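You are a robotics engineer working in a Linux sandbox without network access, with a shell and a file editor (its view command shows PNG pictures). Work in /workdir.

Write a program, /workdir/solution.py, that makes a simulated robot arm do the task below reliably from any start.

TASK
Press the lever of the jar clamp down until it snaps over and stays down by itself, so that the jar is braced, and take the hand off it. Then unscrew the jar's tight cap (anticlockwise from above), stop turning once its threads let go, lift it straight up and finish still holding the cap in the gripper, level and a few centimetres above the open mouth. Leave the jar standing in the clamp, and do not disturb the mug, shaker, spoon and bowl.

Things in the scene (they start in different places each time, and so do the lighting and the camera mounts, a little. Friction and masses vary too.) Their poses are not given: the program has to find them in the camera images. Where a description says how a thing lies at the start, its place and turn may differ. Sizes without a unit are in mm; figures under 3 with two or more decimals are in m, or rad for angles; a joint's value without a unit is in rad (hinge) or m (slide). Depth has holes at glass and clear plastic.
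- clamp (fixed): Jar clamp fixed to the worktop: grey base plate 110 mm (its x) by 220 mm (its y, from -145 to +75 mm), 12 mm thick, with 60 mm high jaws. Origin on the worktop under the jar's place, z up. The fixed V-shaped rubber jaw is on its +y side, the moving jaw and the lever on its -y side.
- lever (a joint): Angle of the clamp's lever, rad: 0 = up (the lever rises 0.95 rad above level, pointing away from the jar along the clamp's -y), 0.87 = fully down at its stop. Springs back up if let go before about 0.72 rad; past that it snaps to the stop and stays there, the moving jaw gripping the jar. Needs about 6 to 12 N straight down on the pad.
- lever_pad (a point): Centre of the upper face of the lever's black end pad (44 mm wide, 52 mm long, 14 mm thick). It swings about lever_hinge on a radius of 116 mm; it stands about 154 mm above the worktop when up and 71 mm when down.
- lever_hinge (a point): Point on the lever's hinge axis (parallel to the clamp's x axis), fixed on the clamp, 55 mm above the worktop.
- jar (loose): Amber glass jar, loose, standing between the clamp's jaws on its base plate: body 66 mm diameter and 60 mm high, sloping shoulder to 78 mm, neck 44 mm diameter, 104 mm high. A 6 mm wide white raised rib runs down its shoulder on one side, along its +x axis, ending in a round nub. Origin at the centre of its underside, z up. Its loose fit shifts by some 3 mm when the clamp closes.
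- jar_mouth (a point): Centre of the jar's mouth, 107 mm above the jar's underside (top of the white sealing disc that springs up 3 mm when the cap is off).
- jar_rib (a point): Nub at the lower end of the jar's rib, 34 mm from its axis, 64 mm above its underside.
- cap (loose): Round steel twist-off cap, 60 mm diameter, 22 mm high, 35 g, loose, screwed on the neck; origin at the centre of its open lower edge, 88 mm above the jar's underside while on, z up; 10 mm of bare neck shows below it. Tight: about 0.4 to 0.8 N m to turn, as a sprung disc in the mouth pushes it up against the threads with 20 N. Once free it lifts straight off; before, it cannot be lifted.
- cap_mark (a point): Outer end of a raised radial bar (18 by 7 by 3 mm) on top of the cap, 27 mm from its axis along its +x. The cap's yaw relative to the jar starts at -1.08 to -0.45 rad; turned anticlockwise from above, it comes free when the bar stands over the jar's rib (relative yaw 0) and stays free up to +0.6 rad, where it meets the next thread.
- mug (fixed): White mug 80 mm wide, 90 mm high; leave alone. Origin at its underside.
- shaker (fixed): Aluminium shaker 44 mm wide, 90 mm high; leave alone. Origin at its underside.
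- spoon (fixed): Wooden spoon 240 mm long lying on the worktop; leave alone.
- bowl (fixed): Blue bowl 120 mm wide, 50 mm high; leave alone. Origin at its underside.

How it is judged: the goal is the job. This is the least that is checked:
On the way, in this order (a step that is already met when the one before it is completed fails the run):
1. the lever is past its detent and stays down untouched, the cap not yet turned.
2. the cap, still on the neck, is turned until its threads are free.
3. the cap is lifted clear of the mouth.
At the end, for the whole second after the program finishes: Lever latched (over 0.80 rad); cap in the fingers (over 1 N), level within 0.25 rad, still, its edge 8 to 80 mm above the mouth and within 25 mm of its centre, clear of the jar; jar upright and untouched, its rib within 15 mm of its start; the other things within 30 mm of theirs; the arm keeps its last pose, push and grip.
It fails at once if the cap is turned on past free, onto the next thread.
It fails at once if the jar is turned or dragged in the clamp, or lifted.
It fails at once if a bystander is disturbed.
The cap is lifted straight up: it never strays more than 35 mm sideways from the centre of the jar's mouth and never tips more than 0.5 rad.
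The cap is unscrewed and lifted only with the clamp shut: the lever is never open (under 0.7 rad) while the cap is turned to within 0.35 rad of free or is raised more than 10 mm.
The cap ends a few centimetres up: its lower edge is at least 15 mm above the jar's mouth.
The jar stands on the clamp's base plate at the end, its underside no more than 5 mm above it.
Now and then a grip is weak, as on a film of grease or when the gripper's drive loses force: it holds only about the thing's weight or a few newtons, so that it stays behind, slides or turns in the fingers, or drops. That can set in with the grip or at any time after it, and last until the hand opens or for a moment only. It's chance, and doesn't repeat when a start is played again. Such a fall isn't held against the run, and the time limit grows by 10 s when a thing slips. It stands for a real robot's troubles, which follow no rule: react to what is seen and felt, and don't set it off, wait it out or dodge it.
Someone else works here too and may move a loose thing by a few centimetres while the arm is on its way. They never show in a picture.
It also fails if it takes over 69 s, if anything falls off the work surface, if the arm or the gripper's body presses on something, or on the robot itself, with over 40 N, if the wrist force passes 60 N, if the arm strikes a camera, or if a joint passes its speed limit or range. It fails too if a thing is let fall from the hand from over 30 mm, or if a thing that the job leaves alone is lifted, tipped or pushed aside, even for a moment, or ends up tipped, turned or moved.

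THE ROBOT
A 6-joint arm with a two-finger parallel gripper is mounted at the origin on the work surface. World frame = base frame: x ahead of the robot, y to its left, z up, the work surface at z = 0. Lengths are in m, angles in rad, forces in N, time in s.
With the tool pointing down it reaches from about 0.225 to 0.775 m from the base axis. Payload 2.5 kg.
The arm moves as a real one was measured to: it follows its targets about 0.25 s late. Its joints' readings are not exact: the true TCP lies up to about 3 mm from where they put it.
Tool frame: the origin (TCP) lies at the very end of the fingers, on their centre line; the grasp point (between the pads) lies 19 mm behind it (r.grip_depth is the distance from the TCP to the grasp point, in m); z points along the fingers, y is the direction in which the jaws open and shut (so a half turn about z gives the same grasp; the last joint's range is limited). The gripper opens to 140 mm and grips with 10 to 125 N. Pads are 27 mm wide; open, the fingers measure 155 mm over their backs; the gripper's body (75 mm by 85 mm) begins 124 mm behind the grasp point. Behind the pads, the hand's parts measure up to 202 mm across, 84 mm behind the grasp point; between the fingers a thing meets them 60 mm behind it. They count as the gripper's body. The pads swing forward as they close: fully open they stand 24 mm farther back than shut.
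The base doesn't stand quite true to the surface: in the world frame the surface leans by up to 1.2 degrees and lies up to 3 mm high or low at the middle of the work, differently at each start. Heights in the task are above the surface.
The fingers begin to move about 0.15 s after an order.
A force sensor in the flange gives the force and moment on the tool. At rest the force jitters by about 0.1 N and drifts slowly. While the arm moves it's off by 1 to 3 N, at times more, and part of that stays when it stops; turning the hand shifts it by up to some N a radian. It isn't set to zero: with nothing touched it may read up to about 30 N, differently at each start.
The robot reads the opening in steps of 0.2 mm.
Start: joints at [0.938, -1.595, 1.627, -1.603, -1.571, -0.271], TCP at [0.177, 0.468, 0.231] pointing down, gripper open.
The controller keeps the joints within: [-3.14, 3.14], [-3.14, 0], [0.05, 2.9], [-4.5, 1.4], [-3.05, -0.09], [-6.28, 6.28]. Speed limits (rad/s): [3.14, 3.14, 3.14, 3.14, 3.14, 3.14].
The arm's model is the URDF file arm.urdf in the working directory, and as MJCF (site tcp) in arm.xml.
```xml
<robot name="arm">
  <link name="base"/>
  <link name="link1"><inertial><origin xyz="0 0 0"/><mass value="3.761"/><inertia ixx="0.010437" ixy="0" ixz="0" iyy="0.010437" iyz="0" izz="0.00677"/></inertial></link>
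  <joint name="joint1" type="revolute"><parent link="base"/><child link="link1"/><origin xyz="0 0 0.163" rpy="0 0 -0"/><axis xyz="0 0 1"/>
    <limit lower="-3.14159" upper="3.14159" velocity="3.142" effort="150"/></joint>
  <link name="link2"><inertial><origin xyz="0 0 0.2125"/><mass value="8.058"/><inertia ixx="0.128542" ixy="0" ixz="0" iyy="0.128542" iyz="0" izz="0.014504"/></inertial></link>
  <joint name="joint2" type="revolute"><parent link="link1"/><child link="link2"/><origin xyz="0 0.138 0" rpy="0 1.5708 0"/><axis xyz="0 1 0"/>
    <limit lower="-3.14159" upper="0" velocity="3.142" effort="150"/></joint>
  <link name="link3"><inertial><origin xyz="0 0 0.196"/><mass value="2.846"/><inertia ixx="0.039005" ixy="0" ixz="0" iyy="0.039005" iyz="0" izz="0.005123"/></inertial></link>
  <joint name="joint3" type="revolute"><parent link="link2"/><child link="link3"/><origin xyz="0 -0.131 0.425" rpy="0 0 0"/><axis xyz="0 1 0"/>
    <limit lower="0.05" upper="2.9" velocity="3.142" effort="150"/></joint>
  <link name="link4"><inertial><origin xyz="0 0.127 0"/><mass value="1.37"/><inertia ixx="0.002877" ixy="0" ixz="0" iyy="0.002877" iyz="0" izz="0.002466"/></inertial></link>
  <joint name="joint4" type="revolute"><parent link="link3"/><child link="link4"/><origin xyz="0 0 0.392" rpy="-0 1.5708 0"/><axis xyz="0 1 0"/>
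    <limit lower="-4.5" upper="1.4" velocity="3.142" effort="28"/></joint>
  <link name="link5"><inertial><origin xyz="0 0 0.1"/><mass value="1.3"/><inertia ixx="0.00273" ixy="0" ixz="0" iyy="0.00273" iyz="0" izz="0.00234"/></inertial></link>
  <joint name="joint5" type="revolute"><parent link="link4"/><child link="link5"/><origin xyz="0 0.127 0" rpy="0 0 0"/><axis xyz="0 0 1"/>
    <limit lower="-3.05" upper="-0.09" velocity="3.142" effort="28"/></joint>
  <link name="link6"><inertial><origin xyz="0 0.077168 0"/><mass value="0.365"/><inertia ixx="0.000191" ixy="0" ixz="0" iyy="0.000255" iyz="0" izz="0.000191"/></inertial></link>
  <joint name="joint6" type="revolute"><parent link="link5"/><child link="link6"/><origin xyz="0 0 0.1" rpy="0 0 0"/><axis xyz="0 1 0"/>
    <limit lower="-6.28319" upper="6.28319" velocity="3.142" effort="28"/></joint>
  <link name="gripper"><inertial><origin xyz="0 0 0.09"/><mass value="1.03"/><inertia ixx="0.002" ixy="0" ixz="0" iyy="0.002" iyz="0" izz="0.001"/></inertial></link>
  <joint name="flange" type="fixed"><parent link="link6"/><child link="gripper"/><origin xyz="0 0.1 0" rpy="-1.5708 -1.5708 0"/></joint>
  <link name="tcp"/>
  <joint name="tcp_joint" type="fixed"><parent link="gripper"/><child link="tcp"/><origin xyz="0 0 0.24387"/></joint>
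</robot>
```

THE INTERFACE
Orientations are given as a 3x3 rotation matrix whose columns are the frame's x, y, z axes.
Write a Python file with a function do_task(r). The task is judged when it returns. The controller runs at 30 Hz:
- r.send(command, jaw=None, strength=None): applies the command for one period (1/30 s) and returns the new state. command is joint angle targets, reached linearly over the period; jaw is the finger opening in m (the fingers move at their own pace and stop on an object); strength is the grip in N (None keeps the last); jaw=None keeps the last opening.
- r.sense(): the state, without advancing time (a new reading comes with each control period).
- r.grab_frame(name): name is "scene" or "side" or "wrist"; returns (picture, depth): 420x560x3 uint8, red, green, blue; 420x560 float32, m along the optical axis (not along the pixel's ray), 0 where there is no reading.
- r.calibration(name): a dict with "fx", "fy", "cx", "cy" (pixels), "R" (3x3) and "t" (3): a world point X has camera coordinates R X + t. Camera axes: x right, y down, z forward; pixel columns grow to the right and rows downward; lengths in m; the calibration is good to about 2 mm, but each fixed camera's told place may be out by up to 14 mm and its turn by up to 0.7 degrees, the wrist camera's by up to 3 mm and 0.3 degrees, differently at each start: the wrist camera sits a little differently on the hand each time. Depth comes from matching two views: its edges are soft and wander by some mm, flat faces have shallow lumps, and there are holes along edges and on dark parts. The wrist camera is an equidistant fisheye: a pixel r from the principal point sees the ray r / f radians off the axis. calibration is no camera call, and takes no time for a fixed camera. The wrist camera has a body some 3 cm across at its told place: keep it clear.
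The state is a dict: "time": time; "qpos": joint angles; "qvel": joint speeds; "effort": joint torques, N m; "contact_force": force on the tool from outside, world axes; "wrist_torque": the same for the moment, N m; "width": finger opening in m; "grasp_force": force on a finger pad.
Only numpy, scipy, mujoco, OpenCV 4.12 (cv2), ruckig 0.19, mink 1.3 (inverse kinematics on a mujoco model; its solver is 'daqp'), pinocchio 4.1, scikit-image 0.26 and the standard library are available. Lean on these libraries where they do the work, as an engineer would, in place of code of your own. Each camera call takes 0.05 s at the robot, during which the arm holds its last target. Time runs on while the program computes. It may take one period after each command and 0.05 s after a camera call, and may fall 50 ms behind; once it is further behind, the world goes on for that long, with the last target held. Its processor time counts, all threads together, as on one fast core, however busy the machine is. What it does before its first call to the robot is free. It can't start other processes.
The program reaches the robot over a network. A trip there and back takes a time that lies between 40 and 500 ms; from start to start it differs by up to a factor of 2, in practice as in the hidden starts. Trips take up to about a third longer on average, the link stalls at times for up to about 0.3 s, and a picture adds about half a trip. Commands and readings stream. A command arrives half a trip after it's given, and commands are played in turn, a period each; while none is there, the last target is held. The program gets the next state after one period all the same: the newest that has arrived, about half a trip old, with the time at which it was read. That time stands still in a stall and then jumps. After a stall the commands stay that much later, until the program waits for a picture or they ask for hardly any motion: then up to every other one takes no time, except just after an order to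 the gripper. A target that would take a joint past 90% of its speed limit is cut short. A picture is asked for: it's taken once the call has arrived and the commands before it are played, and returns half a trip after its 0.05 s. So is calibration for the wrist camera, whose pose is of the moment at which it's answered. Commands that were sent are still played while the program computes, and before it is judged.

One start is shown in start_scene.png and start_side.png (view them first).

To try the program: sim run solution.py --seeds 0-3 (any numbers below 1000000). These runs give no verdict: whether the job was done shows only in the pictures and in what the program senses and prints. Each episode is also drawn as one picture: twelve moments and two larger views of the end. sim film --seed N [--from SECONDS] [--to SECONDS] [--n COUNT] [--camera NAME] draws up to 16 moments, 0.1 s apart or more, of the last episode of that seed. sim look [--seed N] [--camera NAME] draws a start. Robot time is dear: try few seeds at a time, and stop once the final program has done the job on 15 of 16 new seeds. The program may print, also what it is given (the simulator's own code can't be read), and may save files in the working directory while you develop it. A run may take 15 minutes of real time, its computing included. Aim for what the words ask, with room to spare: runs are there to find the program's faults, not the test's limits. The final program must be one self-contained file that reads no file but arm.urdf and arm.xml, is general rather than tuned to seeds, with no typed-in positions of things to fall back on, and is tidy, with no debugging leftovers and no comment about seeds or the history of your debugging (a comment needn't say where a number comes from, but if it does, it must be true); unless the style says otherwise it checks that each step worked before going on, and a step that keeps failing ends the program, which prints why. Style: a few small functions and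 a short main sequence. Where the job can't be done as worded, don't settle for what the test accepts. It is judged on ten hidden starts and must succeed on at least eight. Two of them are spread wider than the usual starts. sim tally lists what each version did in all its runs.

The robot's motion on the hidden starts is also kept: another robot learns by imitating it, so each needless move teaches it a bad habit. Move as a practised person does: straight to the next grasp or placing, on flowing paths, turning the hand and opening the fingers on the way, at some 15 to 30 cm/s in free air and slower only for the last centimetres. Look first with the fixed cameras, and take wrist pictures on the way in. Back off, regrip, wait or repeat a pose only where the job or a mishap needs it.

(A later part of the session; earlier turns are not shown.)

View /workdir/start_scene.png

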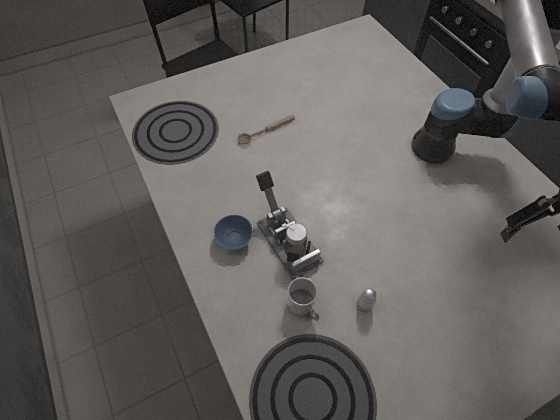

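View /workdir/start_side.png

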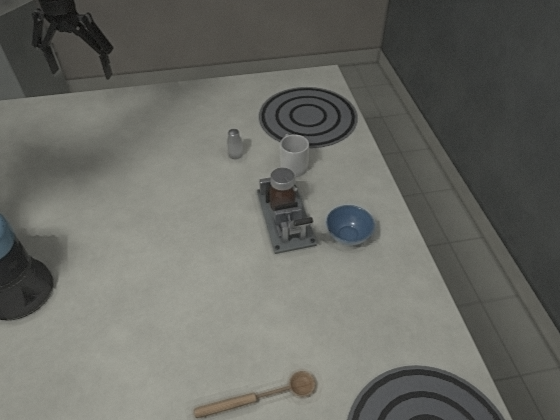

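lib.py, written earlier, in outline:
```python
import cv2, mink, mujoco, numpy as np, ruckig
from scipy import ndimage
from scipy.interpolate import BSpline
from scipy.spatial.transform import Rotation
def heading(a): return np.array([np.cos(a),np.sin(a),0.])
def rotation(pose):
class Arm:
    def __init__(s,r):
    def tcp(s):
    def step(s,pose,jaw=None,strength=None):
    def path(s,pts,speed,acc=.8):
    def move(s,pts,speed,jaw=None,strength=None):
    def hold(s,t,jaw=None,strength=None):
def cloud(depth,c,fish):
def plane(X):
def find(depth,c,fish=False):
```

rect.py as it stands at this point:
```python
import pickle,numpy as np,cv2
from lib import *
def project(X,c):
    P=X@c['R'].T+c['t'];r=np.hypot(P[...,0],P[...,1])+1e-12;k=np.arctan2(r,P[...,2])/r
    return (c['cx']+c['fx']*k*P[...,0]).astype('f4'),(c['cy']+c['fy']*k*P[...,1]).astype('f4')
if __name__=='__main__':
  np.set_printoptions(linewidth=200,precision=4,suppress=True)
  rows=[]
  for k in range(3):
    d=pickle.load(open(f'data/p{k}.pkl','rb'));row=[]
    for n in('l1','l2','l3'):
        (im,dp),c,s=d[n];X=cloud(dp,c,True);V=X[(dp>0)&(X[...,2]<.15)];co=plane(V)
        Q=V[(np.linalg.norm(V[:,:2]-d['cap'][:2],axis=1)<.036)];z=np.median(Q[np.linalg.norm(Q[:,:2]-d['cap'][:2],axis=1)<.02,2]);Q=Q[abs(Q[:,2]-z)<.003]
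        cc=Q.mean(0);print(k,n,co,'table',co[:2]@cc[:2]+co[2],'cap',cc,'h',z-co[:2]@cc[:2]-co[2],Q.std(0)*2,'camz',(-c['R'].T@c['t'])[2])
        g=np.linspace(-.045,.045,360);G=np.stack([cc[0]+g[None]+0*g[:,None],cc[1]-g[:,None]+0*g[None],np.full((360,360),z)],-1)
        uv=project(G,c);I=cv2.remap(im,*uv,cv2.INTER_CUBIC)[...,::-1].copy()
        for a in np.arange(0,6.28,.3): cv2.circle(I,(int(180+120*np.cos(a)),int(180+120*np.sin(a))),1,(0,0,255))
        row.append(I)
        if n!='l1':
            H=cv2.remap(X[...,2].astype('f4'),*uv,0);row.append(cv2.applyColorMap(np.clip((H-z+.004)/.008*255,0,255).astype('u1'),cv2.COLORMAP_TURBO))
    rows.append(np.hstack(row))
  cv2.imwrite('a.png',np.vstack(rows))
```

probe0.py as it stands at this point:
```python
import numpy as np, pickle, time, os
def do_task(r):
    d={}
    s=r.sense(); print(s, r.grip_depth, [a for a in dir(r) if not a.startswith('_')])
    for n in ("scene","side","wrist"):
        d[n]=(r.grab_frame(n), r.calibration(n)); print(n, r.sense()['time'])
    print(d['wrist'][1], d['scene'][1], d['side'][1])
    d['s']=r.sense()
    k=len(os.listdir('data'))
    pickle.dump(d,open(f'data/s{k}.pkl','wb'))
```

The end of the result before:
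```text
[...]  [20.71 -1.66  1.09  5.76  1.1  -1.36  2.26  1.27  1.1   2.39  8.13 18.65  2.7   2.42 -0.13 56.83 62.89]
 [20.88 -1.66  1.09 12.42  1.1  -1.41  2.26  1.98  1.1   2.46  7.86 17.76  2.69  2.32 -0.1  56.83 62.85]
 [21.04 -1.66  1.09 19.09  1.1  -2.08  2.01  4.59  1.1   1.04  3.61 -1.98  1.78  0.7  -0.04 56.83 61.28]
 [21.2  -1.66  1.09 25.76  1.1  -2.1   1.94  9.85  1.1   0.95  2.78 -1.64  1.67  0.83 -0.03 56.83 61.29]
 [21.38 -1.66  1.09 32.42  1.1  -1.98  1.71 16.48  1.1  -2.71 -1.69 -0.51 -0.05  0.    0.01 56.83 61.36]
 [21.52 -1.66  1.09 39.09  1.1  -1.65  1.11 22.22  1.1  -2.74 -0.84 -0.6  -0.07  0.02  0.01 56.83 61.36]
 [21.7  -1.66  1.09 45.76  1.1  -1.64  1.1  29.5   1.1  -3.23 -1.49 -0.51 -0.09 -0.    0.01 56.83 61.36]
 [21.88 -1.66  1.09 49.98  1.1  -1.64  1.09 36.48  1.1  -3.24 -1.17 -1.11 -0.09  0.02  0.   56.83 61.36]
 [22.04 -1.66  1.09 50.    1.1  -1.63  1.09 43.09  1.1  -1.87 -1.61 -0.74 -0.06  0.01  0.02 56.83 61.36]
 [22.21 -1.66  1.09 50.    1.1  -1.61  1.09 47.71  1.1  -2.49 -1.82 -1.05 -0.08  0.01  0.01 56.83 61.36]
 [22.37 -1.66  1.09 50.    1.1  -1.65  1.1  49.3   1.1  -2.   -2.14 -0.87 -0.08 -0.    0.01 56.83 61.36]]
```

```bash
cd /workdir; cat > tip.py <<'E'
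import pickle,glob,numpy as np,cv2,mujoco
from lib import *
from rect import project
m=mujoco.MjModel.from_xml_path('arm.xml');D=mujoco.MjData(m)
rows=[]
for f in ['q-20','q49','q141']:
    d=pickle.load(open(f'data/{f}.pkl','rb'));row=[]
    for n in('l1','l2','l4','l5','l6'):
        (im,dp),c,s=d[n]
        D.qpos[:]=s['qpos'];mujoco.mj_kinematics(m,D);R=D.site_xmat[0].reshape(3,3);p=D.site_xpos[0]
        if n=='l1': x0,y0,w,k=250,200,60,7
        else: x0,y0,w,k=200,150,168,2.5
        I=cv2.resize(im[y0:y0+w,x0:x0+w,::-1],None,fx=k,fy=k,interpolation=cv2.INTER_CUBIC)
        for y in(-1,1):
            u,v=project(p+R@[.0135,y*s['width']/2,0],c);cv2.circle(I,(int((u-x0+.5)*k),int((v-y0+.5)*k)),2,(0,0,255))
        row.append(I)
    rows.append(np.hstack(row))
cv2.imwrite('a.png',np.vstack(rows))
E
python tip.py
```

View /workdir/a.png

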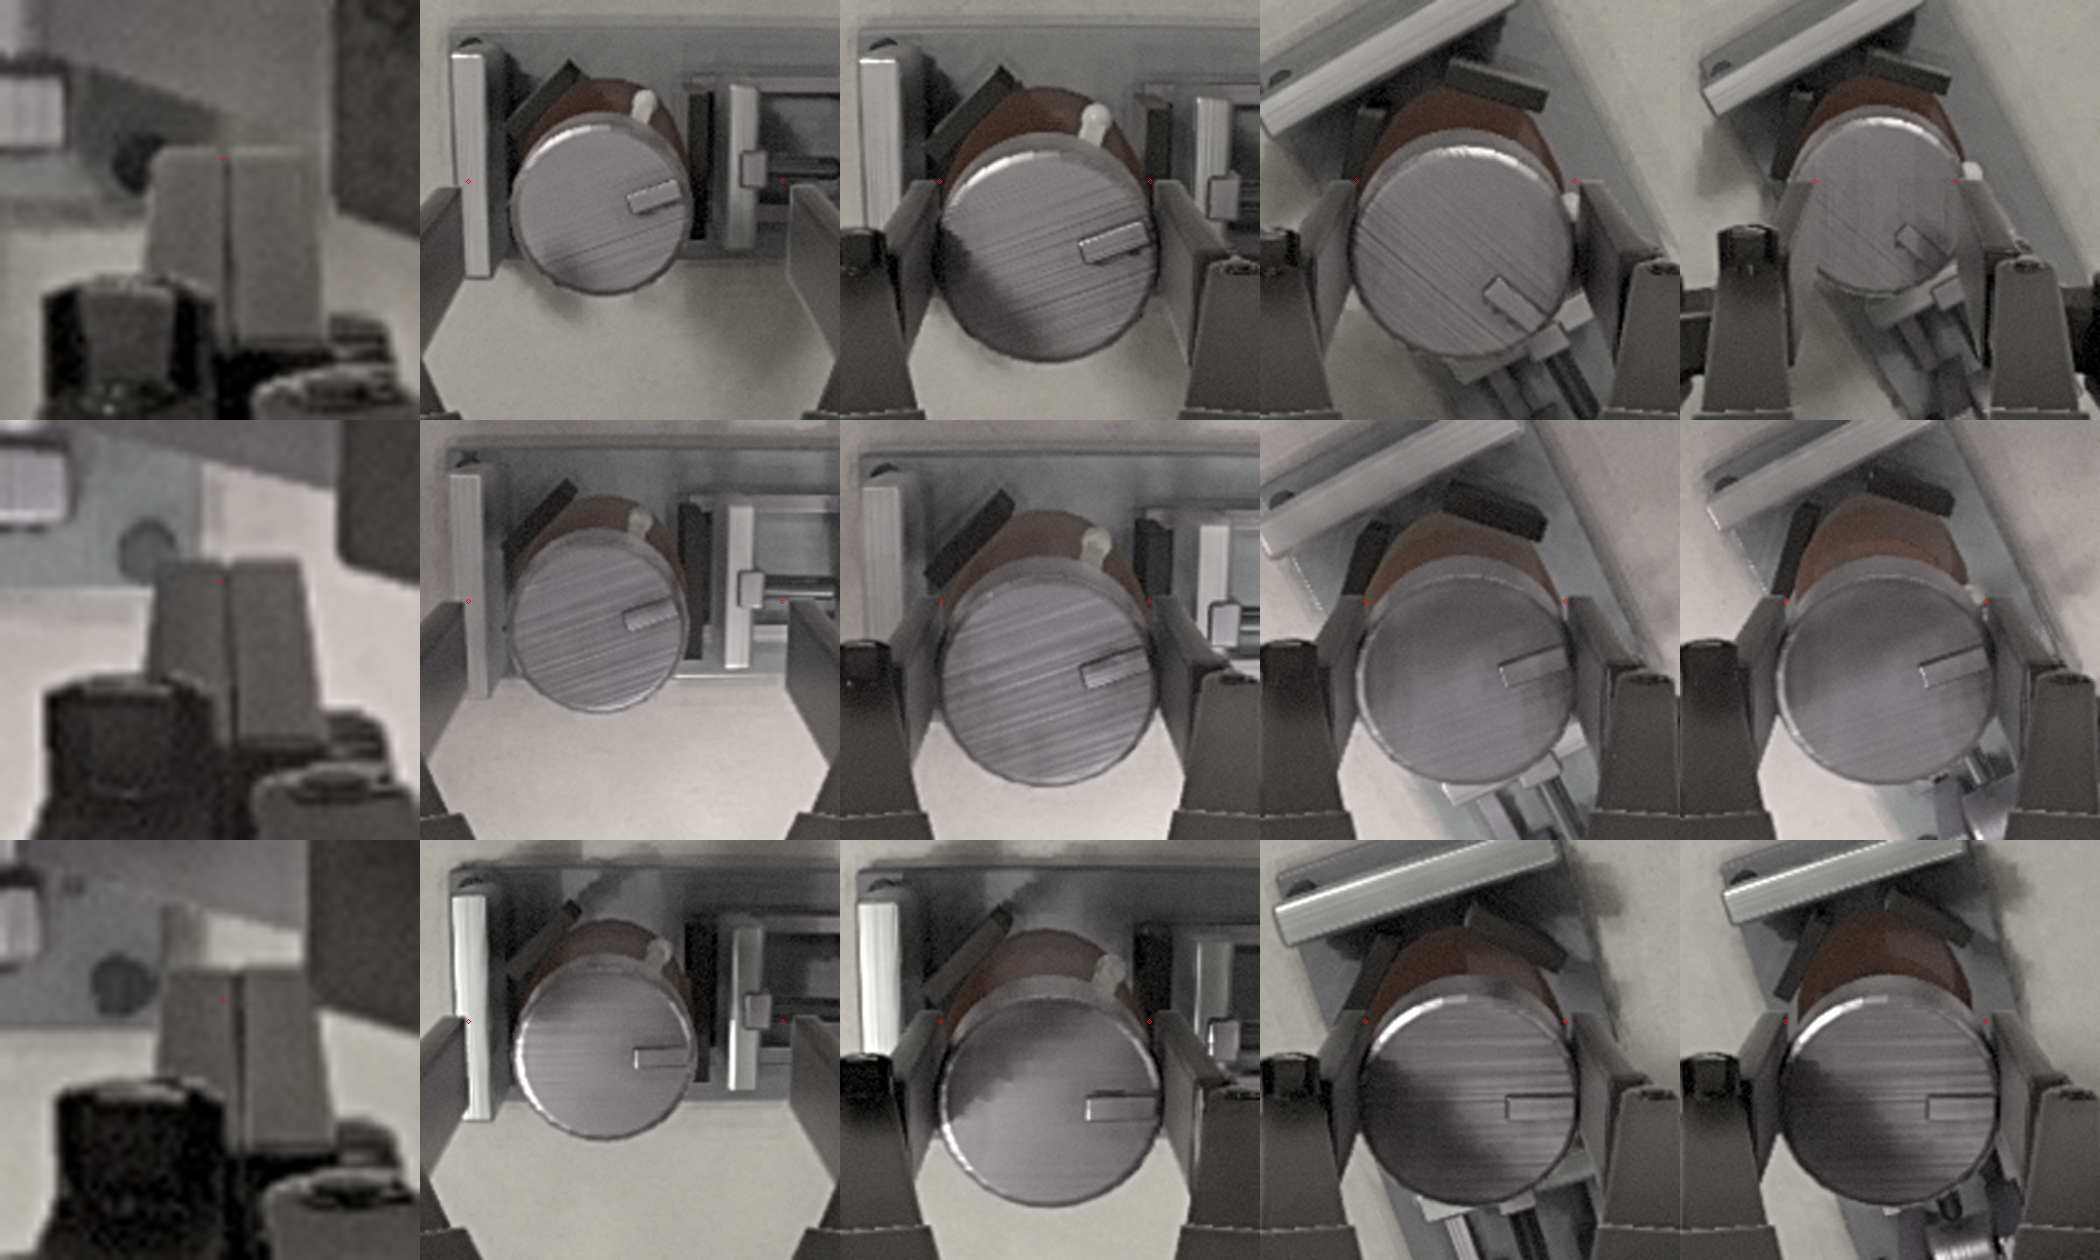

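```bash
cd /workdir; cat > solution.py <<'E'
"""Latch the jar clamp, unscrew the jar's cap and hold it above the mouth.

A hand pose is (x, y, z, yaw, lean about x, lean about y) of the downward-pointing TCP.
The wrist camera sits on the side that the yaw points to. Lengths in m, angles in rad.
"""
from collections import namedtuple

import cv2
import mink
import mujoco
import numpy as np
import ruckig
from scipy import ndimage
from scipy.interpolate import BSpline
from scipy.spatial.transform import Rotation

DT = 1 / 30
TRIES = 5

# Clamp, jar and cap; heights are above the worktop.
HINGE_HEIGHT, LEVER_RADIUS = 0.055, 0.116
PAD_UP, PAD_DOWN = 0.154, 0.071
PAD_TO_JAR = 0.178              # level distance with the lever up
CAP_TOP = 0.122
NUB_RADIUS, NUB_BELOW_CAP = 0.034, 0.046
RIB_AHEAD = (0.45, 1.08)        # of the cap's bar, at the start
SPRING_RISE = 0.003

# Hand and plan.
FINGER_HALF_WIDTH, FINGER_THICKNESS = 0.0135, 0.0075
JAW_OPEN, JAW_GRIP, GRIP_FORCE = 0.09, 0.045, 60.0
GRIP_BELOW_TOP = 0.028          # TCP under the cap's top face
TURN_GOAL, TURN_ENOUGH = 0.22, 0.10     # bar past the rib
LIFT = 0.05
FORCE_LIMIT = 35.0
GIVE = 1.2e-4                   # sideways compliance, m/s per N

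View = namedtuple("View", "points grey valid")
Clamp = namedtuple("Clamp", "cap pad yaw up")
Cap = namedtuple("Cap", "top normal bar")


class Failed(Exception):
    """A step cannot be done; the message says why."""


def wrap(angle):
    return (angle + np.pi) % (2 * np.pi) - np.pi


def hand_pose(position, yaw, up):
    return np.r_[position, yaw, -up[1], up[0]]


def axes(yaw, up):
    """Rows x, y, z of the frame with this heading whose z is `up`."""
    return (Rotation.from_rotvec([-up[1], up[0], 0]) * Rotation.from_euler("z", yaw)).as_matrix().T


# ---------------------------------------------------------------- arm

class Arm:
    def __init__(self, r):
        model = mujoco.MjModel.from_xml_path("arm.xml")
        self.r = r
        self.commanded, self.measured = mink.Configuration(model), mink.Configuration(model)
        self.task = mink.FrameTask("tcp", "site", position_cost=1.0, orientation_cost=1.0)
        self.commanded.update(r.sense()["qpos"])
        position, turn = self.tcp()
        self.pose = np.r_[position, np.arctan2(turn[1, 0], turn[0, 0]), 0, 0]
        self.jaw = None
        self.tare()

    def tcp(self):
        self.measured.update(self.r.sense()["qpos"])
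        frame = self.measured.get_transform_frame_to_world("tcp", "site")
        return frame.translation(), frame.rotation().as_matrix()

    def tare(self):
        self.zero = self.r.sense()["contact_force"]

    def force(self):
        return self.r.sense()["contact_force"] - self.zero

    def strained(self, limit=FORCE_LIMIT):
        return np.linalg.norm(self.force()) > limit

    def holding(self):
        state = self.r.sense()
        return state["grasp_force"] > GRIP_FORCE / 2 and state["width"] > JAW_GRIP + 0.005

    def step(self, pose):
        turn = Rotation.from_rotvec([*pose[4:], 0]) * Rotation.from_euler("ZX", [pose[3], np.pi])
        self.task.set_target(mink.SE3.from_rotation_and_translation(
            mink.SO3.from_matrix(turn.as_matrix()), pose[:3]))
        for _ in range(2):
            change = mink.solve_ik(self.commanded, [self.task], 1.0, "daqp", damping=1e-5)
            self.commanded.integrate_inplace(change, 1.0)
        if np.linalg.norm(self.task.compute_error(self.commanded)) > 0.002:
            raise Failed("the work is out of the arm's reach")
        self.pose = np.array(pose)
        self.r.send(self.commanded.q, self.jaw, GRIP_FORCE)

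    def path(self, controls, speed, acceleration=0.7):
        """One pose per period along a spline from here; a radian of yaw counts as 0.1 m."""
        controls = np.array([self.pose, *controls])
        degree = min(2, len(controls) - 1)
        knots = np.pad(np.linspace(0, 1, len(controls) - degree + 1), degree, "edge")
        curve = BSpline(knots, controls, degree)(np.linspace(0, 1, 200))
        strides = np.linalg.norm(np.diff(curve, axis=0) * [1, 1, 1, 0.1, 0.2, 0.2], axis=1)
        length = np.r_[0, np.cumsum(strides)]
        limits, timing = ruckig.InputParameter(1), ruckig.Trajectory(1)
        limits.target_position = [length[-1]]
        limits.max_velocity, limits.max_acceleration, limits.max_jerk = [speed], [acceleration], [4.0]
        ruckig.Ruckig(1).calculate(limits, timing)
        times = np.minimum(np.arange(DT, timing.duration + 1.01 * DT, DT), timing.duration)
        covered = [timing.at_time(t)[0][0] for t in times]
        return np.column_stack([np.interp(covered, length, column) for column in curve.T])

    def follow(self, poses, stop=None, give=0.0):
        """Play poses, yielding sideways by `give`. False if `stop()` cut them short."""
        shift = np.zeros(6)
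        for pose in poses:
            if self.strained():
                self.step(np.r_[self.tcp()[0], self.pose[3:]])
                raise Failed("the hand met an unexpected force")
            if stop and stop():
                return False
            shift[:2] += give * DT * self.force()[:2]
            self.step(pose + shift)
        return True

    def hold(self, seconds, stop=None, give=0.0):
        return self.follow([self.pose] * round(seconds / DT), stop, give)


# ---------------------------------------------------------------- cameras

def pixel_rays(camera, shape, fisheye=False):
    """Camera coordinates of each pixel at unit depth."""
    rows, columns = np.indices(shape)
    x, y = (columns - camera["cx"]) / camera["fx"], (rows - camera["cy"]) / camera["fy"]
    angle = np.hypot(x, y) + 1e-9
    stretch = np.tan(angle) / angle if fisheye else 1.0
    return np.dstack([x * stretch, y * stretch, np.ones(shape)])


def fixed_points(r, name):
    depth, camera = r.grab_frame(name)[1], r.calibration(name)
    points = (pixel_rays(camera, depth.shape) * depth[..., None])[depth > 0]
    return (points - camera["t"]) @ camera["R"]


class WristCamera:
    def __init__(self, arm):
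        self.arm, self.lens = arm, arm.r.calibration("wrist")
        position, turn = arm.tcp()
        self.turn = turn.T @ self.lens["R"].T                     # both in the tool frame
        self.place = turn.T @ (-self.lens["R"].T @ self.lens["t"] - position)
        self.rays = pixel_rays(self.lens, (420, 560), fisheye=True) @ self.turn.T

    def look(self, align=False):
        """World points and their whiteness, without the hand's body, once the arm has caught up."""
        self.arm.hold(0.3)
        picture, depth = self.arm.r.grab_frame("wrist")
        position, turn = self.arm.tcp()
        if align:
            self.place[:2] -= self.fingertip_error(picture)
        points = self.rays * depth[..., None] + self.place
        keep = (depth > 0) & (points[..., 2] > -0.06)
        return points[keep] @ turn.T + position, picture[..., 2][keep]

    def fingertip_error(self, picture):
        """How far from their known place the edge and the seam of the shut fingertips appear."""
        offsets = np.linspace(-0.012, 0.012, 97)
        x, y = np.meshgrid(offsets + FINGER_HALF_WIDTH, offsets, indexing="ij")
        rays = (np.dstack([x, y, 0 * x]) - self.place) @ self.turn
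        across = np.hypot(rays[..., 0], rays[..., 1])
        scale = np.arctan2(across, rays[..., 2]) / across
        columns = self.lens["cx"] + self.lens["fx"] * scale * rays[..., 0]
        rows = self.lens["cy"] + self.lens["fy"] * scale * rays[..., 1]
        patch = ndimage.map_coordinates(picture.mean(axis=2), [rows, columns], order=1)
        near = abs(offsets) < 0.0055
        edge = ndimage.gaussian_filter1d(patch[:, abs(offsets) < 0.004].mean(axis=1), 2, order=1)
        ahead = offsets[near][np.argmax(abs(edge[near]))]
        fingers = patch[abs(offsets - ahead + 0.004) < 0.0025].mean(axis=0)
        seam = ndimage.gaussian_filter1d(fingers, 2, order=2)
        return np.array([ahead, offsets[abs(offsets) < 0.004][np.argmax(seam[abs(offsets) < 0.004])]])


# ---------------------------------------------------------------- finding things

def fit_plane(points, tolerances):
    """A point on the plane and its upward normal, dropping outliers by ever finer tolerances."""
    basis, inside = np.c_[points[:, :2], np.ones(len(points))], slice(None)
    for tolerance in tolerances:
        slope = np.linalg.lstsq(basis[inside], points[inside, 2], rcond=None)[0]
        inside = abs(points[:, 2] - basis @ slope) < tolerance
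    normal = np.r_[-slope[:2], 1]
    return points[inside].mean(axis=0), normal / np.linalg.norm(normal)


def find_clamp(points):
    """The cap and the raised pad are the two highest things, a known distance apart. Or None."""
    reach = np.hypot(points[:, 0], points[:, 1])
    points = points[(reach > 0.22) & (reach < 0.9) & (points[:, 0] > 0)]
    floor, up = fit_plane(points[abs(points[:, 2]) < 0.06][::11], (0.02, 0.01, 0.006, 0.004, 0.004))
    height = (points - floor) @ up
    high = (height > 0.105) & (height < 0.185)
    points, height = points[high], height[high]
    cells = tuple(((points[:, :2] + 1) / 0.008).astype(int).T)
    grid = np.zeros((250, 250), bool)
    grid[cells] = True
    labels = ndimage.label(grid, np.ones((3, 3)))[0][cells]
    caps, pads = [], []
    for label in np.flatnonzero(np.bincount(labels) > 20):
        blob, top = labels == label, np.percentile(height[labels == label], 80)
        if abs(top - CAP_TOP) < 0.012:
            caps.append(points[blob & (abs(height - top) < 0.006)])
        elif top > PAD_UP - 0.012:
            pads.append(points[blob & (height > PAD_UP - 0.02)])
    pairs = [(cap, pad) for cap in caps for pad in pads
             if abs(np.linalg.norm((cap.mean(axis=0) - pad.mean(axis=0))[:2]) - PAD_TO_JAR) < 0.04]
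    if not pairs:
        return None
    cap, pad = (blob.mean(axis=0) for blob in max(pairs, key=lambda pair: min(map(len, pair))))
    along = cap - pad - (cap - pad) @ up * up
    return Clamp(cap, pad, np.arctan2(-along[0], along[1]), up)


def polar(points, centre, up):
    """Radius, bearing and height about the axis through `centre`."""
    x, y, z = axes(0, up) @ (points - centre).T
    return np.hypot(x, y), np.arctan2(y, x), z


def densest_bearing(bearings, window):
    """Mean of the largest cluster of bearings, and the number in it."""
    trials = np.arange(-np.pi, np.pi, 0.05)
    members = abs(wrap(bearings - trials[:, None])) < window
    cluster = bearings[members[np.argmax(members.sum(axis=1))]]
    return np.angle(np.exp(1j * cluster).sum()), len(cluster)


def find_cap(points, clamp):
    """Centre and normal of the cap's top face, on or above the jar, and the bearing of its bar."""
    radius, _, height = polar(points, clamp.cap, clamp.up)
    near = (radius < 0.06) & (height > -0.015)
    points, top = points[near], clamp.cap
    for _ in range(3):
        radius = polar(points, top, clamp.up)[0]
        if np.sum(radius < 0.02) < 200:
            raise Failed("the cap is neither on the jar nor above it")
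        middle, normal = fit_plane(points[radius < 0.02], (0.008, 0.003, 0.0015, 0.001))
        top = points[(abs((points - middle) @ normal - 0.001) < 0.003) & (radius < 0.04)].mean(axis=0)
        top -= (top - middle) @ normal * normal
    radius, bearing, height = polar(points, top, normal)
    raised = (radius > 0.012) & (radius < 0.026) & (height > 0.0015) & (height < 0.005)
    bar, count = densest_bearing(bearing[raised], 0.35)
    if count < 25:
        raise Failed("the bar on the cap cannot be seen")
    return Cap(top, normal, bar)


def find_rib(points, whiteness, cap, up):
    """Bearing of the rib's nub: the pale patch beside the glass, ahead of the bar. Or None."""
    radius, bearing, height = polar(points, cap.top, up)
    there = ((abs(radius - NUB_RADIUS) < 0.005) & (abs(height + NUB_BELOW_CAP - 0.004) < 0.007)
             & (abs(wrap(bearing - cap.bar - np.mean(RIB_AHEAD))) < np.ptp(RIB_AHEAD) / 2 + 0.25))
    if there.sum() < 12:
        return None
    pale = there & (whiteness > 0.65 * np.percentile(whiteness[there], 95))
    rib, count = densest_bearing(bearing[pale], 0.16)
    return rib if count >= 12 else None


def lever_point(clamp, height):
    """Where the pad's centre is when it has swung to this height above the worktop."""
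    _, inward, up = axes(clamp.yaw, clamp.up)
    reach_up, reach = np.sqrt(LEVER_RADIUS ** 2 - (np.array([PAD_UP, height]) - HINGE_HEIGHT) ** 2)
    level = clamp.pad - (clamp.pad - clamp.cap) @ up * up
    return level + (reach_up - reach) * inward + (height - CAP_TOP) * up


def lever_is_down(points, clamp):
    radius, _, height = polar(points, lever_point(clamp, PAD_DOWN), clamp.up)
    on_pad = height[(radius < 0.015) & (height > -0.03)]
    return len(on_pad) > 30 and abs(np.median(on_pad)) < 0.008


# ---------------------------------------------------------------- steps

def survey(r):
    """Rough pose of the clamp from the fixed cameras."""
    for _ in range(TRIES):
        seen = [find_clamp(fixed_points(r, name)) for name in ("scene", "side")]
        if any(seen):
            cap, pad, yaws, _ = zip(*filter(None, seen))
            yaw = np.angle(np.exp(1j * np.array(yaws)).sum())
            return Clamp(np.mean(cap, axis=0), np.mean(pad, axis=0), yaw, np.array([0, 0, 1.0]))
    raise Failed("the fixed cameras do not show the clamp with its lever up")


def approach_lever(arm, camera, clamp):
    """Shut the fingers on the way to the lever and measure the clamp from beside it."""
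    across, inward, up = axes(clamp.yaw, clamp.up)
    spot = clamp.pad + 0.045 * inward - 0.05 * across
    spot[2] = PAD_UP + 0.06
    arm.jaw = 0.0
    arm.follow(arm.path([hand_pose(spot, clamp.yaw, up)], 0.3))
    for _ in range(TRIES):
        seen = find_clamp(camera.look(align=True)[0])
        if seen:
            return seen._replace(yaw=clamp.yaw + wrap(seen.yaw - clamp.yaw))
    raise Failed("the wrist camera does not show the clamp with its lever up")


def press_lever(arm, clamp, lowest):
    """Carry the pad along its arc with the fingertips' outer edge, until it snaps away."""
    inward = axes(clamp.yaw, clamp.up)[1]
    swing = np.linspace(1.3, np.arcsin((lowest - HINGE_HEIGHT) / LEVER_RADIUS), 7)
    arc = [lever_point(clamp, HINGE_HEIGHT + LEVER_RADIUS * np.sin(a)) + FINGER_THICKNESS * inward
           for a in swing]
    arm.tare()
    poses = arm.path([hand_pose(point, clamp.yaw, clamp.up) for point in arc], 0.13)
    arm.follow([*poses, *[poses[-1]] * 8], stop=lambda: arm.strained(25))


def cross_to_cap(arm, clamp):
    """Rise off the lever and swing over the cap, opening the fingers once they are clear."""
    rise = arm.pose[:3] + 0.11 * clamp.up
    above = clamp.cap + 0.03 * clamp.up
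    poses = arm.path([hand_pose(point, clamp.yaw, clamp.up) for point in (rise, above)], 0.25)
    arm.follow(poses[:len(poses) // 2])
    arm.jaw = JAW_OPEN
    arm.follow(poses[len(poses) // 2:])


def latch_clamp(arm, camera, clamp):
    """Ends above the cap. Returns the measured clamp and the wrist view from there."""
    for attempt in range(3):
        clamp = approach_lever(arm, camera, clamp)
        press_lever(arm, clamp, PAD_DOWN + 0.005 - 0.004 * attempt)
        cross_to_cap(arm, clamp)
        view = camera.look()
        if lever_is_down(view[0], clamp):
            return clamp, view
        print("The lever sprang back; pressing again.")
    raise Failed("the lever does not stay down")


def read_jar(arm, camera, clamp, view):
    """The cap and the rib's bearing; the camera is turned towards the rib if that is hidden."""
    for _ in range(3):
        cap = find_cap(view[0], clamp)
        aside = wrap(cap.bar + np.mean(RIB_AHEAD) - arm.pose[3])
        rib = find_rib(*view, cap, clamp.up) if abs(aside) < 1.1 else None
        if rib is not None:
            return cap, rib
        arm.follow(arm.path([arm.pose + [0, 0, 0, aside, 0, 0]], 0.15))
        view = camera.look()
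    raise Failed("the jar's rib cannot be seen")


def tilt(cap, clamp):
    return np.linalg.norm(cap.normal - clamp.up)


def grip_cap(arm, clamp, cap):
    """Lower the open fingers round the cap and close them. True if the grip is firm."""
    axis = cap.normal if tilt(cap, clamp) > 0.06 else clamp.up
    arm.tare()
    arm.follow(arm.path([hand_pose(cap.top - GRIP_BELOW_TOP * axis, arm.pose[3], axis)], 0.12))
    arm.hold(0.13)
    arm.jaw = JAW_GRIP
    arm.hold(1.5, stop=arm.holding, give=GIVE)
    return arm.holding()


def unscrew(arm, camera, clamp, cap, rib):
    """Turn the bar a little past the rib. True if the grip held and the camera shows it there."""
    if wrap(cap.bar - rib) > TURN_ENOUGH:
        return True
    turned = arm.pose + [0, 0, 0, TURN_GOAL - wrap(cap.bar - rib), 0, 0]
    if not arm.follow(arm.path([turned], 0.08, 0.25), stop=lambda: not arm.holding(), give=GIVE):
        return False
    cap = find_cap(camera.look()[0], clamp)
    return arm.holding() and wrap(cap.bar - rib) > TURN_ENOUGH


def lift_cap(arm, camera, clamp, cap):
    """Lift straight up. True if the cap came along, level and firmly held."""
    rise = LIFT - (cap.top - clamp.cap) @ clamp.up
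    raised = hand_pose(arm.pose[:3] + rise * clamp.up, arm.pose[3], clamp.up)
    arm.follow(arm.path([raised], 0.08, 0.15), stop=lambda: not arm.holding())
    cap = find_cap(camera.look()[0], clamp)
    height = (cap.top - clamp.cap) @ clamp.up
    if arm.holding() and height > LIFT - 0.008 and tilt(cap, clamp) < 0.12:
        return True
    if height > SPRING_RISE + 0.005:    # still in the fingers: set it back on the neck
        arm.tare()
        lowered = arm.pose - np.r_[(height - SPRING_RISE - 0.002) * clamp.up, 0, 0, 0]
        arm.follow(arm.path([lowered], 0.03), stop=lambda: arm.strained(8))
        arm.hold(0.3)
    return False


def let_go(arm, camera, clamp):
    """Open the fingers where they are and find the cap afresh."""
    arm.jaw = JAW_OPEN
    arm.hold(1.5, stop=lambda: arm.r.sense()["width"] > JAW_OPEN - 0.02)
    return find_cap(camera.look()[0], clamp)


def take_cap_off(arm, camera, clamp, cap, rib):
    for _ in range(TRIES):
        if (grip_cap(arm, clamp, cap) and unscrew(arm, camera, clamp, cap, rib)
                and lift_cap(arm, camera, clamp, cap)):
            return
        print("The cap slipped; gripping again.")
        cap = let_go(arm, camera, clamp)
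    raise Failed("the cap keeps slipping in the fingers")


def do_task(r):
    try:
        arm = Arm(r)
        camera = WristCamera(arm)
        clamp, view = latch_clamp(arm, camera, survey(r))
        cap, rib = read_jar(arm, camera, clamp, view)
        take_cap_off(arm, camera, clamp._replace(cap=cap.top), cap, rib)
        print("Done: the clamp is latched and the cap is held above the mouth.")
    except Failed as reason:
        print(f"Stopped: {reason}.")
E
cat > off.py <<'E'
import pickle,glob,numpy as np,cv2,time
import solution as S
from rect import project
np.set_printoptions(precision=4,suppress=True,linewidth=200)
class R:
    def set(s,e): s.e=e
    def sense(s): return s.e[2]
    def calibration(s,n): return s.e[1]
    def grab_frame(s,n): return s.e[0]
for k in range(6):
    d=pickle.load(open(f'data/s{k}.pkl','rb'))
    for n in('scene','side'):
        r=R();r.set(d[n]);t=time.time();print(S.find_clamp(S.fixed_points(r,n))[:3],round(time.time()-t,3))
rows=[]
for f in sorted(glob.glob('data/[pq]*')):
    d=pickle.load(open(f,'rb'));r=R();r.set(d['l1']);a=S.Arm(r);a.hold=lambda t:0;cam=S.WristCamera(a)
    print(f,'tip',cam.fingertip_error(d['l1'][0][0])*1000)
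    t=time.time();cl=S.find_clamp(cam.look()[0]);print(cl,time.time()-t);row=[]
    for n in('l1','l2','l3','l4','l5','l6'):
        if n not in d: row.append(np.zeros((320,320,3),'u1'));continue
        r.set(d[n]);t=time.time();v=cam.look()
        try: cap=S.find_cap(v[0],cl)
        except S.Failed as e: print(n,e);row.append(np.zeros((320,320,3),'u1'));continue
        rib=S.find_rib(*v,cap,cl.up);print('  ',n,cap.top,'tilt %.3f bar %.3f'%(S.tilt(cap,cl),cap.bar),rib,S.lever_is_down(v[0],cl),round(time.time()-t,3))
        g=np.linspace(-.045,.045,320);A=S.axes(0,cl.up);G=cap.top+g[None,:,None]*A[0]-g[:,None,None]*A[1]
        (im,_),c,_=d[n];I=cv2.remap(im,*project(G,c),cv2.INTER_CUBIC)[...,::-1].copy();C=-c['R'].T@c['t']
        def dot(P,col):
            P=C+(P-C)*((cap.top-C)@cl.up)/((P-C)@cl.up);x,y,_=A@(P-cap.top);cv2.circle(I,(int(160+x*3550),int(160-y*3550)),1,col)
        e=lambda t:A[0]*np.cos(t)+A[1]*np.sin(t)
        for t in np.arange(0,6.28,.3): dot(cap.top+.03*e(t),(0,0,255))
        for q in(0,.009,.018,.027): dot(cap.top+q*e(cap.bar)+.003*cl.up,(0,255,0))
        if rib is not None: dot(cap.top+.034*e(rib)-.046*cl.up,(255,0,0))
        row.append(I)
    rows.append(np.hstack(row))
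cv2.imwrite('a.png',np.vstack(rows))
E
python off.py
```

View /workdir/a.png

```text
(array([ 0.5899, -0.0159,  0.1161]), array([ 0.6202, -0.2011,  0.1456]), np.float64(0.16609698082898064)) 0.023
(array([ 0.5887, -0.0273,  0.1058]), array([ 0.621 , -0.2042,  0.1425]), np.float64(0.18486885008004628)) 0.021
(array([0.5784, 0.1096, 0.1057]), array([ 0.5442, -0.0778,  0.1297]), np.float64(-0.18077417315241803)) 0.023
(array([0.5913, 0.0963, 0.1244]), array([ 0.5611, -0.0835,  0.1542]), np.float64(-0.1648524969683289)) 0.023
(array([0.5925, 0.213 , 0.1115]), array([0.7174, 0.0825, 0.1413]), np.float64(0.7621464315428023)) 0.021
(array([0.5804, 0.1945, 0.1121]), array([0.7182, 0.075 , 0.1426]), np.float64(0.8534945610966803)) 0.022
(array([0.5928, 0.0627, 0.1304]), array([ 0.519 , -0.1084,  0.1575]), np.float64(-0.40959677104263853)) 0.021
(array([0.5949, 0.0558, 0.1166]), array([ 0.5368, -0.1147,  0.1462]), np.float64(-0.3308353918843877)) 0.021
(array([0.5868, 0.1425, 0.1271]), array([ 0.5288, -0.0416,  0.1565]), np.float64(-0.3063552342613601)) 0.02
(array([0.574 , 0.1326, 0.1303]), array([ 0.517 , -0.0378,  0.1611]), np.float64(-0.3237094581519709)) 0.021
(array([0.5791, 0.0478, 0.1317]), array([ 0.5877, -0.1341,  0.1614]), np.float64(0.04460851606205834)) 0.021
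(array([0.5738, 0.0378, 0.1193]), array([ 0.59  , -0.1379,  0.1522]), np.float64(0.08919970600500692)) 0.021
data/p0.pkl tip [-0.25  2.  ]
Clamp(cap=array([0.5832, 0.0881, 0.1218]), pad=array([ 0.5463, -0.0878,  0.1552]), yaw=np.float64(-0.2069809550981361), up=array([-0.003 , -0.0119,  0.9999])) 0.016371965408325195
   l1 [0.5832 0.0887 0.1221] tilt 0.014 bar -1.837 -0.7857457561829387 False 0.02
   l2 [0.5834 0.0943 0.1227] tilt 0.016 bar -1.917 -0.8235196079749337 True 0.022
   l3 [0.5841 0.0945 0.1226] tilt 0.009 bar -1.931 -0.8280101919172509 True 0.021
data/p1.pkl tip [-1.  1.]
Clamp(cap=array([0.6014, 0.0512, 0.1306]), pad=array([ 0.5338, -0.1126,  0.163 ]), yaw=np.float64(-0.3923989557578331), up=array([ 0.0004, -0.0155,  0.9999])) 0.017712116241455078
   l1 [0.6013 0.0519 0.1309] tilt 0.012 bar -1.135 -0.04532494347477869 False 0.019
   l2 [0.6032 0.0573 0.1303] tilt 0.017 bar -1.217 -0.059659498596548136 True 0.02
   l3 [0.604  0.0567 0.1294] tilt 0.004 bar -1.205 -0.07345022853426252 True 0.022
data/p2.pkl tip [-0.75 -2.75]
Clamp(cap=array([0.5812, 0.2094, 0.1254]), pad=array([0.7101, 0.0854, 0.1591]), yaw=np.float64(0.8017116004789498), up=array([0.0184, 0.0006, 0.9998])) 0.014313936233520508
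   l1 [0.5804 0.2098 0.1258] tilt 0.019 bar -0.014 0.7590267246393816 False 0.019
   l2 [0.5756 0.2132 0.1252] tilt 0.015 bar -0.121 0.6774705623761095 True 0.02
   l3 [0.5763 0.2137 0.125 ] tilt 0.008 bar -0.175 0.6781173429512679 True 0.022
data/q-20.pkl tip [1.5 0.5]
Clamp(cap=array([ 0.5844, -0.0269,  0.1223]), pad=array([ 0.6146, -0.2027,  0.1576]), yaw=np.float64(0.17423368435721173), up=array([-0.018 , -0.0077,  0.9998])) 0.014879465103149414
   l1 [ 0.584  -0.0264  0.1226] tilt 0.015 bar -1.068 -0.24615371139685915 False 0.018
   l2 [ 0.5825 -0.021   0.1219] tilt 0.014 bar -1.170 -0.30667330345109944 True 0.021
   l3 [ 0.5836 -0.0212  0.1216] tilt 0.005 bar -1.173 -0.3130125577626382 True 0.02
   l4 [ 0.5837 -0.0213  0.1217] tilt 0.015 bar -1.189 -0.3150010721680487 True 0.021
   l5 [ 0.5814 -0.0174  0.1218] tilt 0.011 bar -1.151 None False 0.02
   l6 [ 0.5823 -0.0181  0.1219] tilt 0.014 bar -1.166 None False 0.019
data/q141.pkl tip [3.5  1.75]
Clamp(cap=array([0.5791, 0.1353, 0.1212]), pad=array([ 0.5246, -0.0348,  0.154 ]), yaw=np.float64(-0.31113790529512075), up=array([ 0.0006, -0.0172,  0.9999])) 0.018175125122070312
   l1 [0.5791 0.1363 0.1216] tilt 0.034 bar -2.020 -0.923439093413829 False 0.019
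   l2 [0.5791 0.1413 0.1222] tilt 0.011 bar -1.958 -0.9499857403160752 True 0.02
   l3 [0.5796 0.1409 0.1224] tilt 0.007 bar -1.990 -0.942112953352723 True 0.02
   l4 [0.5796 0.1399 0.1224] tilt 0.016 bar -2.009 -0.9276735615887922 True 0.02
   l5 [0.5805 0.1467 0.1236] tilt 0.016 bar -0.724 None False 0.02
   l6 [0.5796 0.1451 0.1716] tilt 0.017 bar -0.720 None False 0.02
data/q49.pkl tip [2.   0.75]
Clamp(cap=array([0.5846, 0.0417, 0.1256]), pad=array([ 0.5931, -0.1349,  0.1619]), yaw=np.float64(0.045518293934038556), up=array([0.0137, 0.0024, 0.9999])) 0.01553201675415039
   l1 [0.5842 0.0421 0.1259] tilt 0.015 bar -1.189 -0.36130888213895174 False 0.019
   l2 [0.5834 0.0495 0.1256] tilt 0.012 bar -1.287 -0.44077291161254184 True 0.02
   l3 [0.5843 0.049  0.1254] tilt 0.015 bar -1.298 -0.44932201430118307 True 0.021
   l4 [0.5847 0.0489 0.1254] tilt 0.011 bar -1.300 -0.44683833767396197 True 0.021
   l5 [0.5833 0.0526 0.1262] tilt 0.015 bar -0.202 None False 0.02
   l6 [0.5831 0.0513 0.1747] tilt 0.011 bar -0.205 None False 0.02
```

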